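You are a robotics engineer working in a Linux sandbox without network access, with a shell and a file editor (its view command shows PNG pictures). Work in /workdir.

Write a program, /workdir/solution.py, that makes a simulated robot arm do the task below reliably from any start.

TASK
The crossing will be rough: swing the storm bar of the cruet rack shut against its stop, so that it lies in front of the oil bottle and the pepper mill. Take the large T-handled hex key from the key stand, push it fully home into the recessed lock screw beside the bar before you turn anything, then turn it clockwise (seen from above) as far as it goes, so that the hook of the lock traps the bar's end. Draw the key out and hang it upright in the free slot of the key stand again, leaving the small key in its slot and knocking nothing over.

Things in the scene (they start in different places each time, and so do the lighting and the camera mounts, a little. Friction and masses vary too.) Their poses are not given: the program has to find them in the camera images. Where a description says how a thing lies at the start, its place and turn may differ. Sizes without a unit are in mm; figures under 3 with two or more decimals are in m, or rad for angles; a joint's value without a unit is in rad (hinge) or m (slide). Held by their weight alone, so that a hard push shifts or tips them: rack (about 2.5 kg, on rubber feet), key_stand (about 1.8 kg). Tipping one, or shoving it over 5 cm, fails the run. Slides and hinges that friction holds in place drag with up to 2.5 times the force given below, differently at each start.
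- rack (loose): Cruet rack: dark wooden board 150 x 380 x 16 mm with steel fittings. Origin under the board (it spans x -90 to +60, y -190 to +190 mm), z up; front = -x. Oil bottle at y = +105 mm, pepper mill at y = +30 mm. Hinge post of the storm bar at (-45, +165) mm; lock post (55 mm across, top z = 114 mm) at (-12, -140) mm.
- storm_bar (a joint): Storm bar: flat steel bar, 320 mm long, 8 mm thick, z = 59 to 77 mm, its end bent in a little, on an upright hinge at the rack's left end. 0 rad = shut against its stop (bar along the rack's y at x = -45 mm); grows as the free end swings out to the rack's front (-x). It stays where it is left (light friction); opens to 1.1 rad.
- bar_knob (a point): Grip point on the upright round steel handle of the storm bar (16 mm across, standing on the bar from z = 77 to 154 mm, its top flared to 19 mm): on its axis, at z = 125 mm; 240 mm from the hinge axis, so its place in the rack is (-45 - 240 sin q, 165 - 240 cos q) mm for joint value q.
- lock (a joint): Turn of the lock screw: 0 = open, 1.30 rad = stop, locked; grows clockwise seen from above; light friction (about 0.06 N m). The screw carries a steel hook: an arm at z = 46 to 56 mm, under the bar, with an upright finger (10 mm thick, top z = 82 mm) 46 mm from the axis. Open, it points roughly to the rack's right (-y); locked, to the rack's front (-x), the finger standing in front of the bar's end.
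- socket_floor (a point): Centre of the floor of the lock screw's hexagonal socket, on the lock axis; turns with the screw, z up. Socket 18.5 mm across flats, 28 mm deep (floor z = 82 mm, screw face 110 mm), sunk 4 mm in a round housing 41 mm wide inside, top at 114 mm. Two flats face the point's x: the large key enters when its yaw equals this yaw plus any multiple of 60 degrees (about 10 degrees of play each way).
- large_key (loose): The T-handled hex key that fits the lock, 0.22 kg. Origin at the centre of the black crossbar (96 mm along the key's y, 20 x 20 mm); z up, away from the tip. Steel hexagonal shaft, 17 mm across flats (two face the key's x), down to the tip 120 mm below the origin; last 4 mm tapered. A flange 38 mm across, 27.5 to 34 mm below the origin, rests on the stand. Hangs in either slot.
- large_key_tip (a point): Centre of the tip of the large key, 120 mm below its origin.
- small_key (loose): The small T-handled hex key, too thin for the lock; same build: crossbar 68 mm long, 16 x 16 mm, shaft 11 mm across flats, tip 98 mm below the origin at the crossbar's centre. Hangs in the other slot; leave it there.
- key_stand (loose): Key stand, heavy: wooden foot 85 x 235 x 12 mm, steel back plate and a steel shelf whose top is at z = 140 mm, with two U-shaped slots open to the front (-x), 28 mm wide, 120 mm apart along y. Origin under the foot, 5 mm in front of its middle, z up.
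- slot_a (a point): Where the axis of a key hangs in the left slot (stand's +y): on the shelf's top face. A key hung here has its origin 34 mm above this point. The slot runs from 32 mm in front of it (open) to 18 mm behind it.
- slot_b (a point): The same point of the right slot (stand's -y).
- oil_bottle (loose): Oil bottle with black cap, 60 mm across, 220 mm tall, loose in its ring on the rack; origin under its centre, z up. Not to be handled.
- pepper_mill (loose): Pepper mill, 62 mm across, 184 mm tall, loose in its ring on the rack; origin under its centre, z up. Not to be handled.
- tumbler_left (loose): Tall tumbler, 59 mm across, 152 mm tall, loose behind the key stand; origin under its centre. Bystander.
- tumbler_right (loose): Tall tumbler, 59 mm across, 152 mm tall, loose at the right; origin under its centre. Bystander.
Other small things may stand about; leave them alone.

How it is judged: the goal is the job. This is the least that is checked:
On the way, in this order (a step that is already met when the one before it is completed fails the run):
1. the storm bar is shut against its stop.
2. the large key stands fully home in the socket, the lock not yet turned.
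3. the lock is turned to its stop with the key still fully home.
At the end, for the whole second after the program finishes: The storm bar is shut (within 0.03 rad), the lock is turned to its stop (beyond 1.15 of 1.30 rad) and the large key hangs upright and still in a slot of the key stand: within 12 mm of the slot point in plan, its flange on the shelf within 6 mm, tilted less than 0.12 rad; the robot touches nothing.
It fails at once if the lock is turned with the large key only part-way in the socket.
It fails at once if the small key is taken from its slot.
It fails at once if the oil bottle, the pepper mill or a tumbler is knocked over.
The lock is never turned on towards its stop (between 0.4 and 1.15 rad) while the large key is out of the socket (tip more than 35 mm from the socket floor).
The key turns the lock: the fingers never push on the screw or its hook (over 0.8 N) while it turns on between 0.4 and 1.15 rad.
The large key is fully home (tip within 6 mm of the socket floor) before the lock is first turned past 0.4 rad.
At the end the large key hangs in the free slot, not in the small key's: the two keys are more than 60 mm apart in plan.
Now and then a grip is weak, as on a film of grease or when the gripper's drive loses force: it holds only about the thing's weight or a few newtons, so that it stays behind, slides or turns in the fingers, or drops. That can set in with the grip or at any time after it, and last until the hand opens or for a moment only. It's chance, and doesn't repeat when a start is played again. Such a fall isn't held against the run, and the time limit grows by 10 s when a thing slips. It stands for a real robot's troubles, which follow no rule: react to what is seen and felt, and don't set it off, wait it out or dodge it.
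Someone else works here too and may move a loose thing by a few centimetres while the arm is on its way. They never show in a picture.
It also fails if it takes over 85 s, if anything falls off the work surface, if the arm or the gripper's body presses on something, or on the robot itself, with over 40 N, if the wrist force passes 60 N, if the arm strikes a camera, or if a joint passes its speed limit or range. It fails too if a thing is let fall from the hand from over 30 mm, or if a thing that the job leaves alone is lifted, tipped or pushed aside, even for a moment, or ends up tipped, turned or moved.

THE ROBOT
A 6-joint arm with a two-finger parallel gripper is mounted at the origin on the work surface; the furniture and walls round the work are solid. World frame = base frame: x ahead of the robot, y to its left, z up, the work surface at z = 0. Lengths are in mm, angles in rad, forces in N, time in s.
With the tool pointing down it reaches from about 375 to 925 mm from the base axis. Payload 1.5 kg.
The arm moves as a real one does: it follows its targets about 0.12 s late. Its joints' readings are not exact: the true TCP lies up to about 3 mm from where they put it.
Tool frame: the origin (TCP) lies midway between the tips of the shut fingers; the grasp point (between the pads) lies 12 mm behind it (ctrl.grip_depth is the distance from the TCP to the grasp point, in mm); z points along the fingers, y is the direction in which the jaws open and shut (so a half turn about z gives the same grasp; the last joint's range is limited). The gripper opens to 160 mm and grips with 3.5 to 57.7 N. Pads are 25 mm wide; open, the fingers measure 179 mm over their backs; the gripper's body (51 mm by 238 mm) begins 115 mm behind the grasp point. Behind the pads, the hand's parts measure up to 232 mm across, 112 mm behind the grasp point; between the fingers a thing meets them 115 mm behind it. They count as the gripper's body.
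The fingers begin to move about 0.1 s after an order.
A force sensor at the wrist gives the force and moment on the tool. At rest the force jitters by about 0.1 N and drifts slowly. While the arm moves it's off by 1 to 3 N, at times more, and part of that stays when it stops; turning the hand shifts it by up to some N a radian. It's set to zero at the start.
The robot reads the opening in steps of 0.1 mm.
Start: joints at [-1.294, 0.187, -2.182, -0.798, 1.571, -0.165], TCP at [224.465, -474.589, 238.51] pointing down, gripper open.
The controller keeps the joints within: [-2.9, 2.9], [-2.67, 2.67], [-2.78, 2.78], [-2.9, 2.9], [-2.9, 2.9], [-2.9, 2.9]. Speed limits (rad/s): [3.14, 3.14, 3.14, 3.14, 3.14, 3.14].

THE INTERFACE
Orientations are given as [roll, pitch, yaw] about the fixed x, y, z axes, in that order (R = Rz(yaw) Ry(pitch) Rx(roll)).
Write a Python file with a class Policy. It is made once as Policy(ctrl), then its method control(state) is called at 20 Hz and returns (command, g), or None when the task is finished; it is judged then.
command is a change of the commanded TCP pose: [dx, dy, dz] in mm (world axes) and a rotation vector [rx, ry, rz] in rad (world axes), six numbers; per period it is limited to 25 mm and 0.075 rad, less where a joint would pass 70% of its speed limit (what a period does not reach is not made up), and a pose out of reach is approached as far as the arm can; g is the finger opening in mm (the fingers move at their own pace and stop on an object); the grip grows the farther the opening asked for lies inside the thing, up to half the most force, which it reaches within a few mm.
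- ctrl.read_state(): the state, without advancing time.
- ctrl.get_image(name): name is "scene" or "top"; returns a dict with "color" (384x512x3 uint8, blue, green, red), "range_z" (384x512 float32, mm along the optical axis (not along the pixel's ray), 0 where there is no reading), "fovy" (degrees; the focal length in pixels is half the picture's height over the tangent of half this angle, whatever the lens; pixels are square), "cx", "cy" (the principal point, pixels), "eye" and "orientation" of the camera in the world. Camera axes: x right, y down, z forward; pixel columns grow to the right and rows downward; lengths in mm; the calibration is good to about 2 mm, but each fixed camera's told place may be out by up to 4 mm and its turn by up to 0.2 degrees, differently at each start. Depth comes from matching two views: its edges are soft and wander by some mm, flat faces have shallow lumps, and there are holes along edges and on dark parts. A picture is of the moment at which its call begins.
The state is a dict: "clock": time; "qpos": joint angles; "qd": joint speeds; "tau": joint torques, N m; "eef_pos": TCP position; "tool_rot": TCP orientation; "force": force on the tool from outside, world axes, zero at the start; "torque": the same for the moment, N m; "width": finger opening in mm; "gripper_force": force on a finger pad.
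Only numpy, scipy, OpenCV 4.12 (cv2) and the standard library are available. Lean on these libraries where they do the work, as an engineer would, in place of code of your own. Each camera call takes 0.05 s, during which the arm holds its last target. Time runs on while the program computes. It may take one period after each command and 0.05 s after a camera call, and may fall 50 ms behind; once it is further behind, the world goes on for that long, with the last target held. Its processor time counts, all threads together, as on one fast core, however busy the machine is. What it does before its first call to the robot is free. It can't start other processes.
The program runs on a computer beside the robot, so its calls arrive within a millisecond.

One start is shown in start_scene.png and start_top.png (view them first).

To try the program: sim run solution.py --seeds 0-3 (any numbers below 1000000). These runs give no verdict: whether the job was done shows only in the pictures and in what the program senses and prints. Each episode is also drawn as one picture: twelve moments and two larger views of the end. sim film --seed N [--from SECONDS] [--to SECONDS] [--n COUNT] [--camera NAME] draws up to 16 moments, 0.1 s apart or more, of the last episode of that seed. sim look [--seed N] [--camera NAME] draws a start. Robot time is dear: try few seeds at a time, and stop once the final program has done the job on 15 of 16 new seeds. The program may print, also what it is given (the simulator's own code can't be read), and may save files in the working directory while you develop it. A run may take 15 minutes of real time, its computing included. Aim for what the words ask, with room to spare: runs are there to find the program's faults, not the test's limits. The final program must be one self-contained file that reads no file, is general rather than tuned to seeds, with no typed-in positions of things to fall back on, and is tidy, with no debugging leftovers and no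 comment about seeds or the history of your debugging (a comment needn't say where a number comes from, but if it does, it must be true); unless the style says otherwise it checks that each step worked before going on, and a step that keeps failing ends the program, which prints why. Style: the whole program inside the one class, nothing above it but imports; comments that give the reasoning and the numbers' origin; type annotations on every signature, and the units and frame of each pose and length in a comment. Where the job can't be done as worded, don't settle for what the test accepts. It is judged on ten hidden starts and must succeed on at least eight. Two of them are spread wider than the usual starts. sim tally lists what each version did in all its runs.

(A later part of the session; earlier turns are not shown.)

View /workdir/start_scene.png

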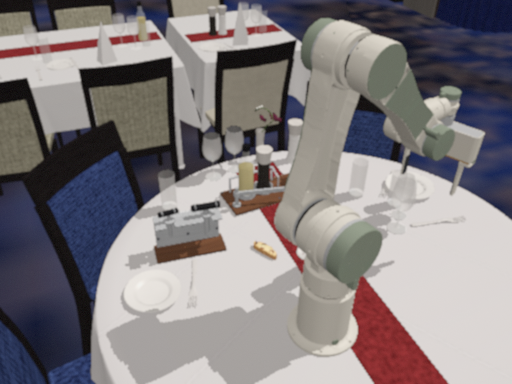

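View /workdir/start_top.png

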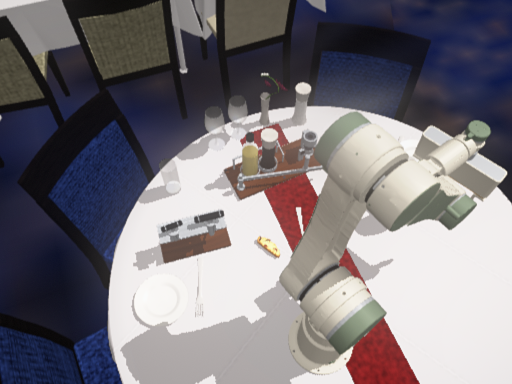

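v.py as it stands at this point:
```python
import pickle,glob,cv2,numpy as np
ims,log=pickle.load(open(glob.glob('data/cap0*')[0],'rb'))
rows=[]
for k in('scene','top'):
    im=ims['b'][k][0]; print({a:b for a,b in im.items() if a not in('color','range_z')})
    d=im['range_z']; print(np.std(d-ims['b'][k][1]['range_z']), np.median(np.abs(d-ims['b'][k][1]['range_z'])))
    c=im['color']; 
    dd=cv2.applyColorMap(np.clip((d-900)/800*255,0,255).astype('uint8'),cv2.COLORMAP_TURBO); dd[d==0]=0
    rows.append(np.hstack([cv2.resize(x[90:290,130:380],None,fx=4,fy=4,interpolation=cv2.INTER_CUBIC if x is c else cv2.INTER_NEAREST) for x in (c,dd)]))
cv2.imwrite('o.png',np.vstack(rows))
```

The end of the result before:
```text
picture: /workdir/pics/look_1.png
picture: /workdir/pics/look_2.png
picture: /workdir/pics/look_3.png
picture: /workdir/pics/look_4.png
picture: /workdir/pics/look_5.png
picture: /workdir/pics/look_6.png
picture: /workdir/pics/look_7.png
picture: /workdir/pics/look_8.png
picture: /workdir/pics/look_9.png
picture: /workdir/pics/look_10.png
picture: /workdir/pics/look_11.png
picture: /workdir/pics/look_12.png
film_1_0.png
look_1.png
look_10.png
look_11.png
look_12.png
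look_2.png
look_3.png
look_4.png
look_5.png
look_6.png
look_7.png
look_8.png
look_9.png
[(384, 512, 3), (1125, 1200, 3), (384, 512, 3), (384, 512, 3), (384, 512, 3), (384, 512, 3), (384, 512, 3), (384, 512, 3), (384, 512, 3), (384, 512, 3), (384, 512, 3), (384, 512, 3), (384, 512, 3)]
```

```bash
cd /workdir; python3 -c "
import cv2,numpy as np
I=[cv2.resize(cv2.imread(f'pics/look_{i}.png')[70:300,110:390],None,fx=2.2,fy=2.2,interpolation=cv2.INTER_CUBIC) for i in range(1,13)]
cv2.imwrite('o.png',np.vstack([np.hstack(I[i*3:i*3+3]) for i in range(4)]))"
```

View /workdir/o.png

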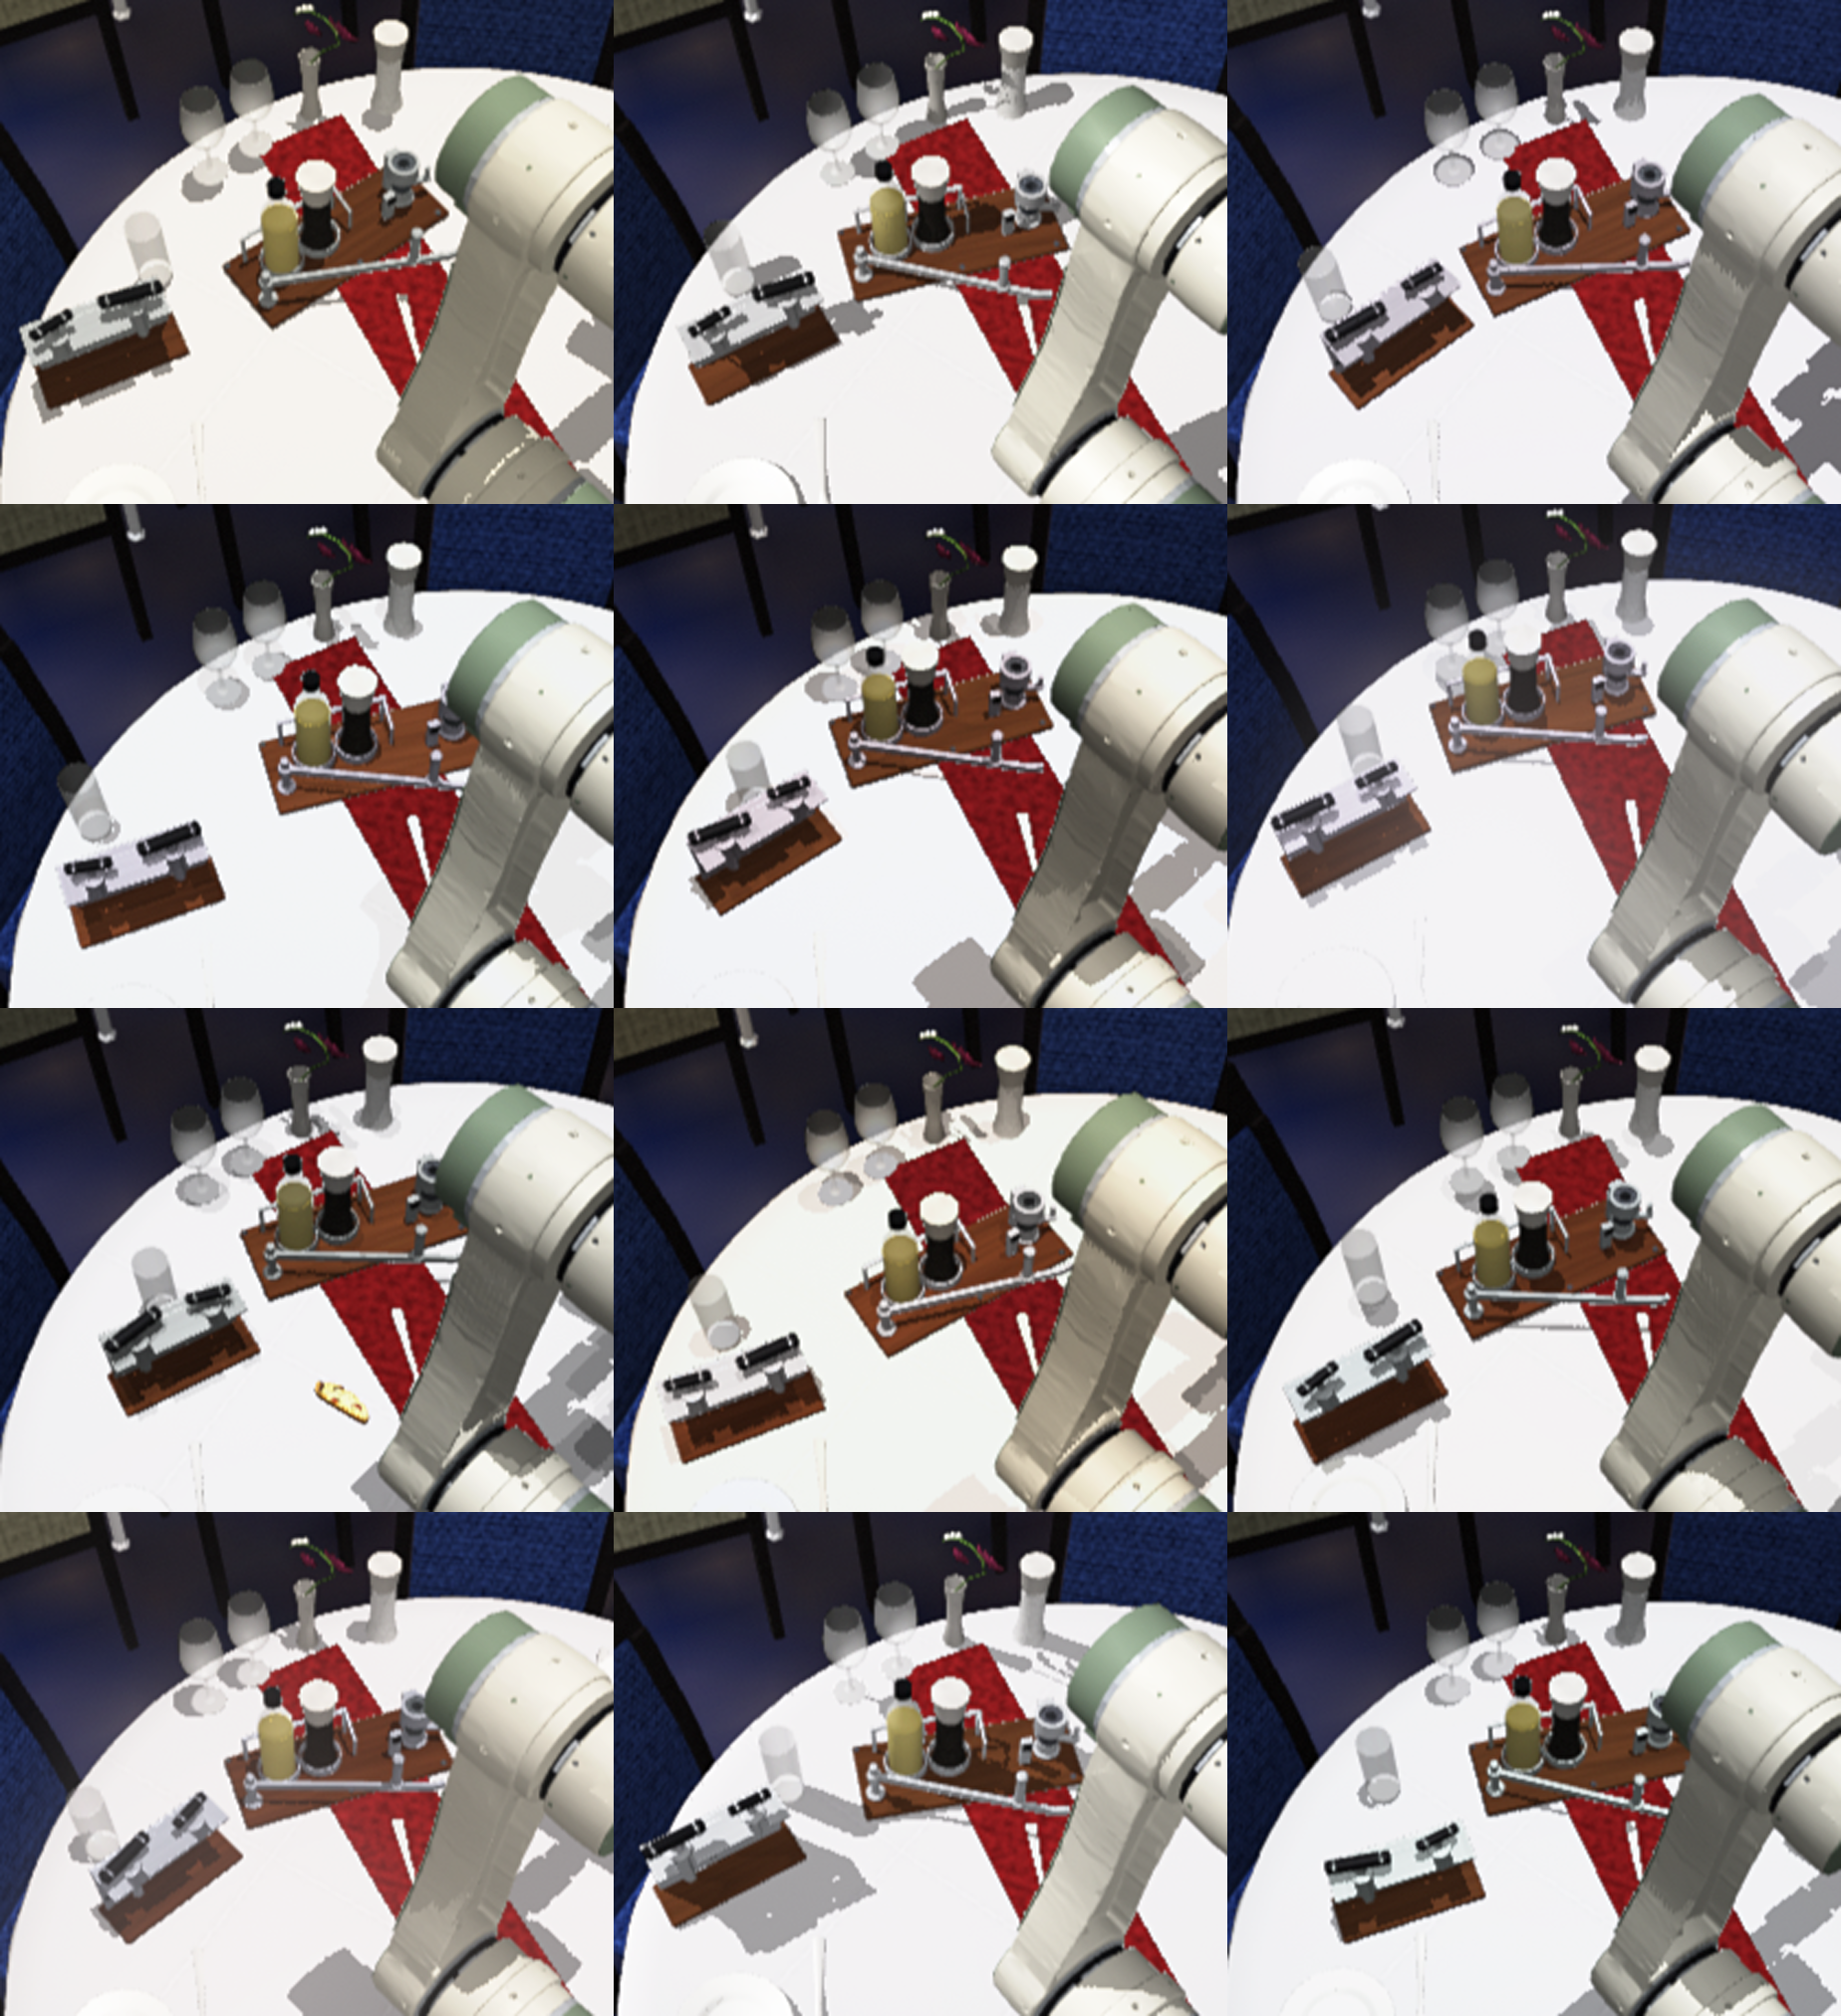

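```bash
cd /workdir; cat > v.py <<'E'
import pickle,glob,cv2,numpy as np
from scipy.spatial.transform import Rotation as R
ims,log=pickle.load(open(glob.glob('data/cap0*')[0],'rb'))
def cloud(L):
    im=L[0]; D=np.array([i['range_z'] for i in L]); n=(D>0).sum(0); d=D.sum(0)/np.maximum(n,1)
    f=192/np.tan(np.radians(im['fovy'])/2); v,u=np.mgrid[:384,:512]
    P=np.stack([(u-im['cx'])/f*d,(v-im['cy'])/f*d,d],-1)@R.from_euler('xyz',im['orientation']).as_matrix().T+im['eye']
    return P,n>0
rows=[]
for k in('top','scene'):
    P,ok=cloud(ims['b'][k]); P1,ok1=cloud(ims['b'][k][:1]); P2,ok2=cloud(ims['a'][k])
    m=ok&(np.abs(P[...,2])<15)&(P[...,0]>100)&(P[...,0]<900)&(abs(P[...,1])<700)
    A=np.c_[P[m][:,:2],np.ones(m.sum())]; c=np.linalg.lstsq(A,P[m][:,2],rcond=None)[0]; print(k,c,np.std(P[m][:,2]-A@c), np.std((P1-P)[m&ok1][:,2]))
    z=cv2.applyColorMap(np.clip((P[...,2]+12)/24*255,0,255).astype('uint8'),cv2.COLORMAP_TURBO); z[~ok]=0
    z2=cv2.applyColorMap(np.clip((P[...,2])/240*255,0,255).astype('uint8'),cv2.COLORMAP_TURBO); z2[~ok]=0
    rows.append(np.hstack([cv2.resize(z,None,fx=2,fy=2,interpolation=0),cv2.resize(z2[110:302,130:386],None,fx=4,fy=4,interpolation=0)]))
    if k=='top':
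        o=np.zeros((1300,1800,3),'uint8')
        m=ok&(P[...,2]>-20)&(P[...,2]<260); Q=P[m]; C=ims['b'][k][0]['color'][m]
        for i in np.argsort(Q[:,2]):
            cv2.circle(o,(int((650-Q[i,1])*2),int((900-Q[i,0])*2)),3,C[i].tolist(),-1)
        for x in range(300,901,100): cv2.putText(o,str(x),(0,(900-x)*2),0,.7,(0,255,0),2)
        for y in range(-200,601,100): cv2.putText(o,'|'+str(y),((650-y)*2,1290),0,.7,(0,155,0),2)
        cv2.imwrite('o2.png',o)
cv2.imwrite('o.png',np.vstack(rows))
for s in log[::2]: print(s['clock'],s['eef_pos'].round(1),s['force'].round(2),s['torque'].round(3))
E
python3 v.py
```

View /workdir/o.png

View /workdir/o2.png

```text
top [ 5.48707878e-04 -9.44280498e-04  3.77239639e+00] 4.2065088161249395 3.1328442365401368
scene [ 9.54710757e-04  2.91243884e-03 -1.34940412e+00] 4.954906254886665 2.802245654553421
0.0 [ 224.  -473.   237.3] [0. 0. 0.] [-0.    -0.001  0.001]
0.4 [ 223.  -473.   237.5] [ 3.52  1.63 -0.79] [ 0.133 -0.321  0.033]
0.5 [ 207.6 -480.6  243.9] [ 0.2   0.09 -0.23] [ 0.01  -0.011 -0.001]
0.6 [ 188.8 -490.9  253.6] [-0.44 -0.43  0.28] [-0.032 -0.025  0.002]
0.7 [ 169.1 -499.   261.5] [-0.47 -0.08 -0.11] [-0.001 -0.001 -0.003]
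0.8 [ 149.3 -506.3  269.4] [-0.17  0.19 -0.47] [-0.    -0.016  0.012]
0.9 [ 129.3 -512.9  277.4] [-0.06 -0.4  -0.28] [-0.005 -0.009  0.005]
1.0 [ 109.  -518.7  285.4] [ 0.35  0.06 -0.66] [-0.003  0.002 -0.005]
1.1 [  88.5 -523.7  293.3] [ 0.43 -0.07 -0.37] [-0.002 -0.019 -0.   ]
1.2 [  67.8 -527.8  301.3] [ 1.07  0.51 -0.49] [-0.005 -0.042 -0.001]
1.3 [  46.8 -531.2  309.3] [-0.35 -0.27 -0.28] [ 0.003 -0.007  0.023]
1.4 [  25.8 -533.7  317.2] [ 0.5   0.85 -0.47] [ 0.009  0.004 -0.006]
1.5 [   4.6 -535.4  325.2] [ 0.67  0.57 -0.2 ] [ 0.008 -0.023  0.005]
1.6 [ -16.8 -536.3  333.1] [ 0.63  0.52 -0.12] [-0.009 -0.009 -0.011]
1.7 [ -38.1 -536.3  341.1] [ 0.54 -0.31 -0.22] [-0.012 -0.013 -0.02 ]
1.8 [ -59.5 -535.5  349. ] [ 0.24 -0.12 -0.34] [-0.02  -0.006  0.004]
1.9 [ -79.9 -534.5  356.9] [-3.1   0.11  0.85] [ 0.033  0.341 -0.021]
2.0 [ -83.7 -534.8  359.1] [ 0.47 -0.21  0.52] [ 0.009 -0.035  0.005]
2.1 [ -83.3 -534.   358.1] [ 0.54 -0.03 -0.81] [ 0.024 -0.004  0.003]
2.2 [ -83.1 -534.2  358.5] [ 0.4  -0.05 -0.17] [ 0.017 -0.031  0.   ]
```

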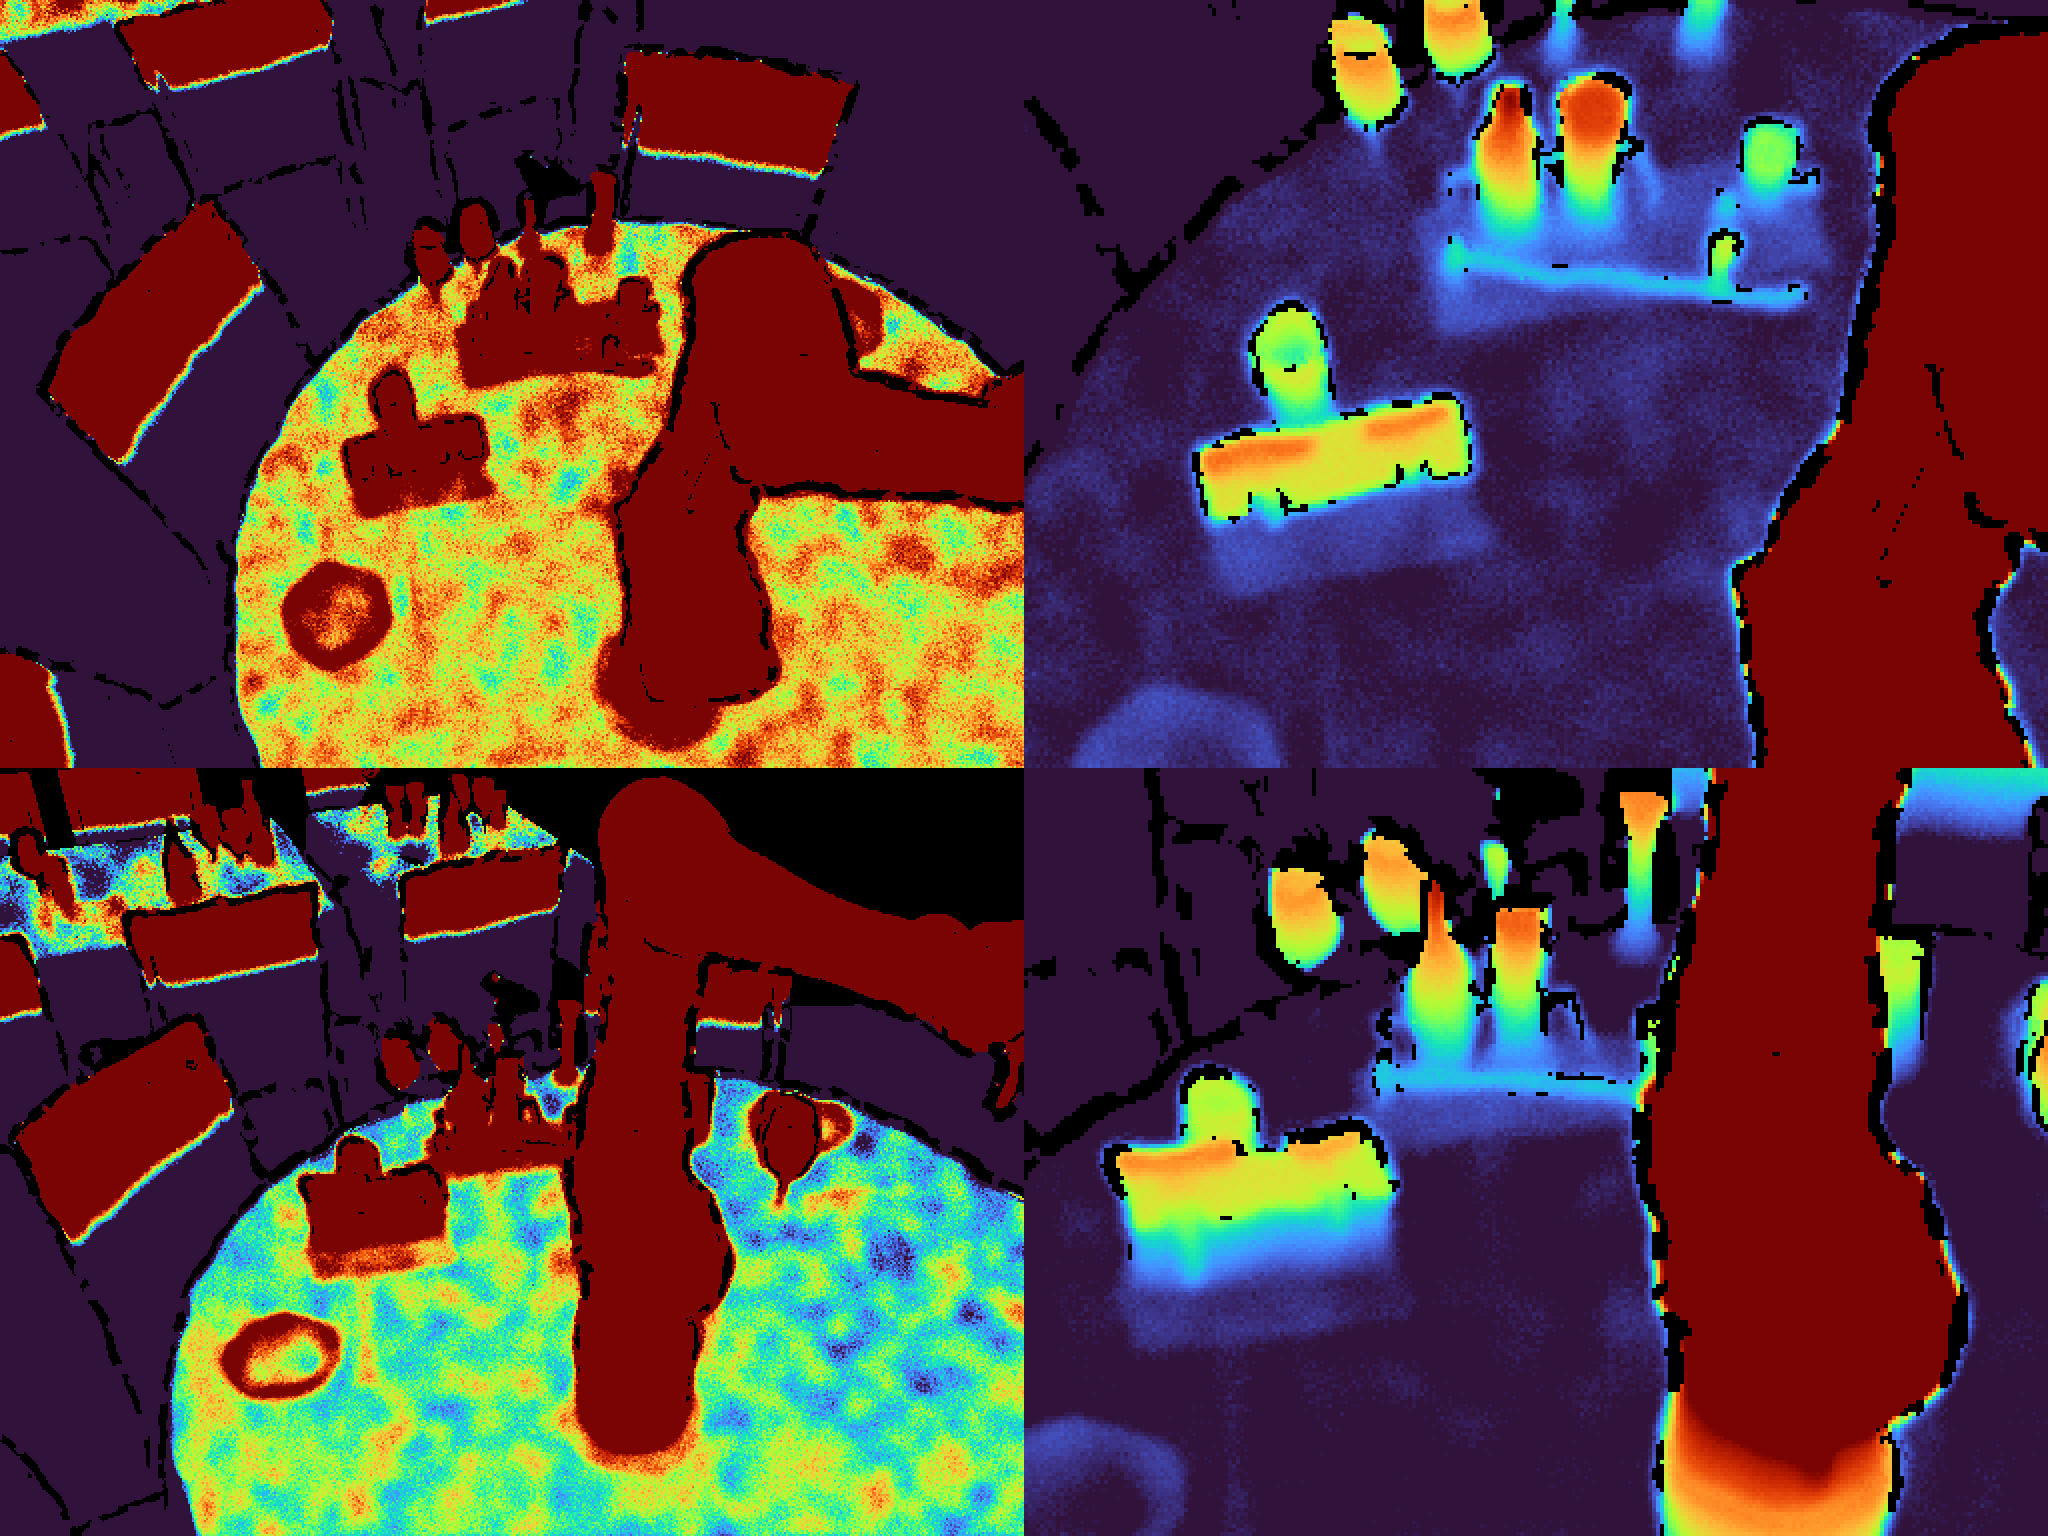

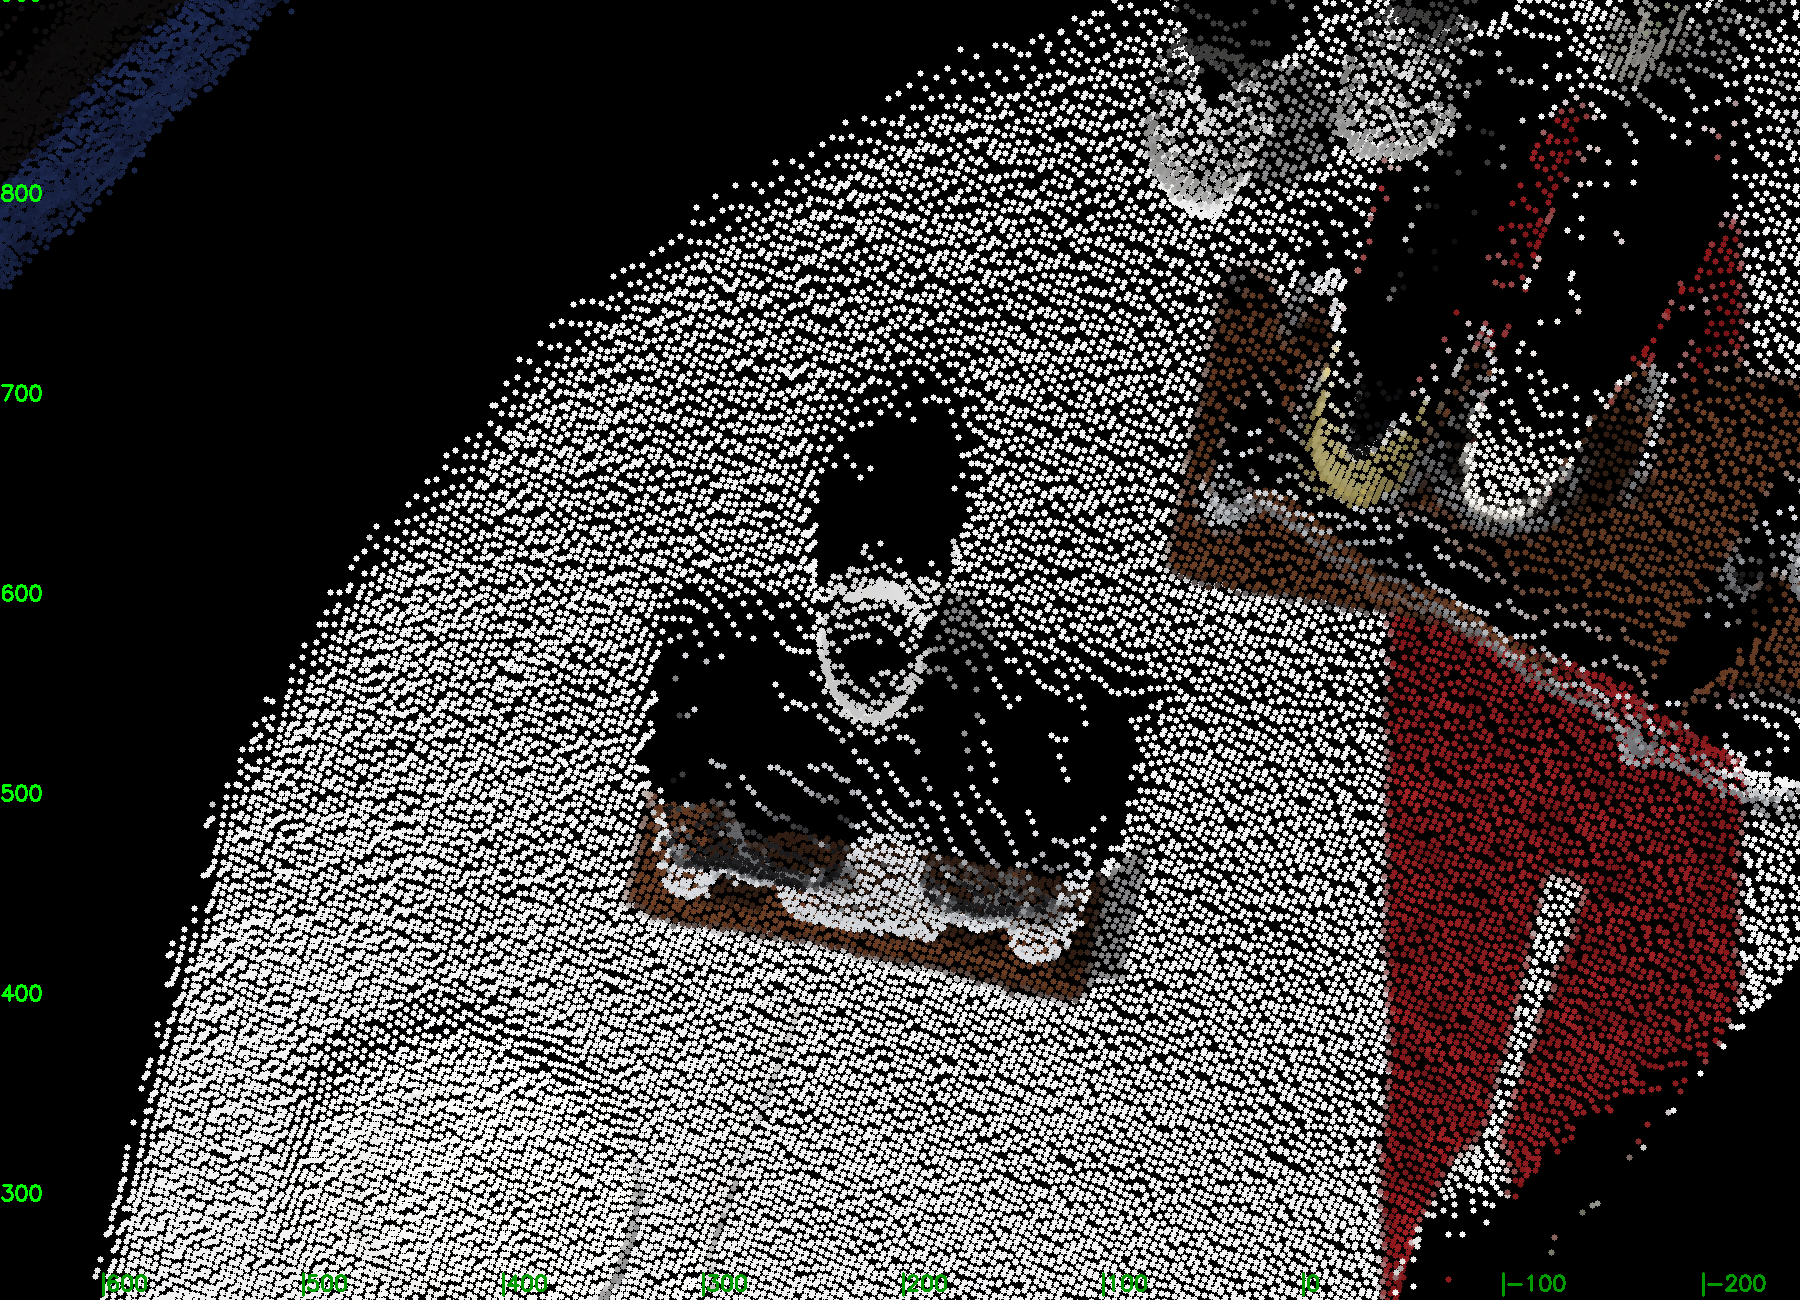

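```bash
cd /workdir; cat > v.py <<'E'
import pickle,glob,cv2,numpy as np
ims,log=pickle.load(open(glob.glob('data/cap0*')[0],'rb'))
c=np.mean([i['color'] for i in ims['b']['top']],0).astype('uint8')
s=np.mean([i['color'] for i in ims['b']['scene']],0).astype('uint8')
f=lambda x:cv2.resize(x,None,fx=10,fy=10,interpolation=cv2.INTER_CUBIC)
cv2.imwrite('o.png',np.vstack([np.hstack([f(c[200:265,165:255]),f(c[130:195,255:345])]),np.hstack([f(s[195:260,145:235]),f(c[135:200,220:310])])]))
np.set_printoptions(linewidth=250)
print(c[214:230,170:206].max(2))
h=cv2.cvtColor(c,cv2.COLOR_BGR2HSV)
for p in [(188,240),(160,295),(200,285),(255,185),(245,205)]: print(c[p],h[p])
print(c[183:197,250]); print(c[180:192,280])
E
python3 v.py
```

View /workdir/o.png

```text
[[243 243 243 243 243 243 243 243 243 243 243 243 243 244 243 244 243 243 243 243 244 243 233 226 230 222 217 217 217 217 217 219 216 206 207 218]
 [243 243 243 243 243 243 243 243 243 244 243 244 243 243 243 243 244 243 243 244 244 244 238 232 220 217 219 217 206 213 219 231 219 227 225 242]
 [243 243 243 243 243 243 243 243 243 243 243 244 244 243 244 244 244 243 244 244 244 244 235 229 220 220 226 227 200 222 231 235 226 237 233 244]
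 [243 243 243 243 243 243 244 244 244 244 244 244 244 244 244 244 244 239 238 242 242 243 240 236 224 225 210 212 181 190 190 178 201 225 224 226]
 [243 243 243 243 244 244 244 244 244 244 244 245 244 242 246 242 244 242 223 205 204 209 215 210 178 172 128 131 149  84  55  55 133 222 225 225]
 [243 243 244 244 245 244 238 238 242 242 243 240 234 217 220 196 197 212 162 106  99 101  81  63  51  51  36  60 162  62  23  18  76 230 229 232]
 [243 244 244 243 250 226 225 191 207 195 192 176 157 124 105  74  57  63  47  33  33  34  30  27  27  29  27  57 173  70  31  23  62 214 226 232]
 [244 245 245 217 220 141 214 110 110  77  56  49  45  37  34  29  27  27  30  32  34  34  34  35  34  33  30  66 198  92  33  23  40 156 218 225]
 [244 246 237 131  69  66 198  77  37  30  27  29  32  33  34  35  35  34  34  35  35  34  34  33  31  29  24  58 185  89  28  17  27 108 184 221]
 [244 246 198  68  24  56 178  80  35  34  35  34  35  35  34  34  33  31  30  29  27  27  26  24  22  20  17  34 105  58  23  23  45  93 122 183]
 [245 247 168  51  27  56 168  97  41  33  32  31  29  26  26  26  24  23  21  20  19  20  20  21  23  24  30  42  66  67  59  74  86 106 107 127]
 [245 246 170  52  23  46 137  99  38  23  24  22  20  18  20  20  19  21  23  30  30  39  42  56  71  76  80  85  87  94  97 108 109 108 105 111]
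 [244 246 221  79  16  23  78  84  32  19  21  24  23  30  41  41  41  57  73  78  76  79  83  93 104 109 110 109 109 109 106 108 107 105 110 116]
 [244 246 247 140  53  40  40  77  48  43  58  74  76  77  83  82  82  94 106 107 103 101 104 113 106 107 108 107 108 113 113 113 111 117 169 179]
 [244 244 246 221 180 164  92  96  88  87  97 110 111 107 106 112 104 114 113 113 112 110 119 166 114 112 114 113 120 172 177 176 175 179 215 217]
 [243 244 245 245 238 228 138 111 109 110 110 110 110 103 117 169 129 172 178 178 179 177 180 200 131 172 178 176 179 216 219 219 217 216 218 217]]
[ 36  61 105] [ 11 168 105]
[ 35  59 102] [ 11 168 102]
[ 31  28 146] [179 206 146]
[ 37  64 110] [ 11 169 110]
[18 29 48] [ 11 159  48]
[[ 27  45  78]
 [ 35  58 101]
 [ 35  58 100]
 [ 35  60 102]
 [ 35  60 104]
 [ 36  60 104]
 [ 31  54  95]
 [ 29  44  72]
 [100 101 106]
 [214 213 213]
 [246 245 246]
 [244 244 244]
 [243 243 243]
 [243 243 243]]
[[112 109 107]
 [ 83  89 106]
 [ 42  64 107]
 [ 35  58 102]
 [ 33  53  89]
 [ 48  58  85]
 [ 53  55 122]
 [ 35  33 149]
 [ 33  31 152]
 [ 33  30 150]
 [ 32  30 149]
 [ 32  29 144]]
```

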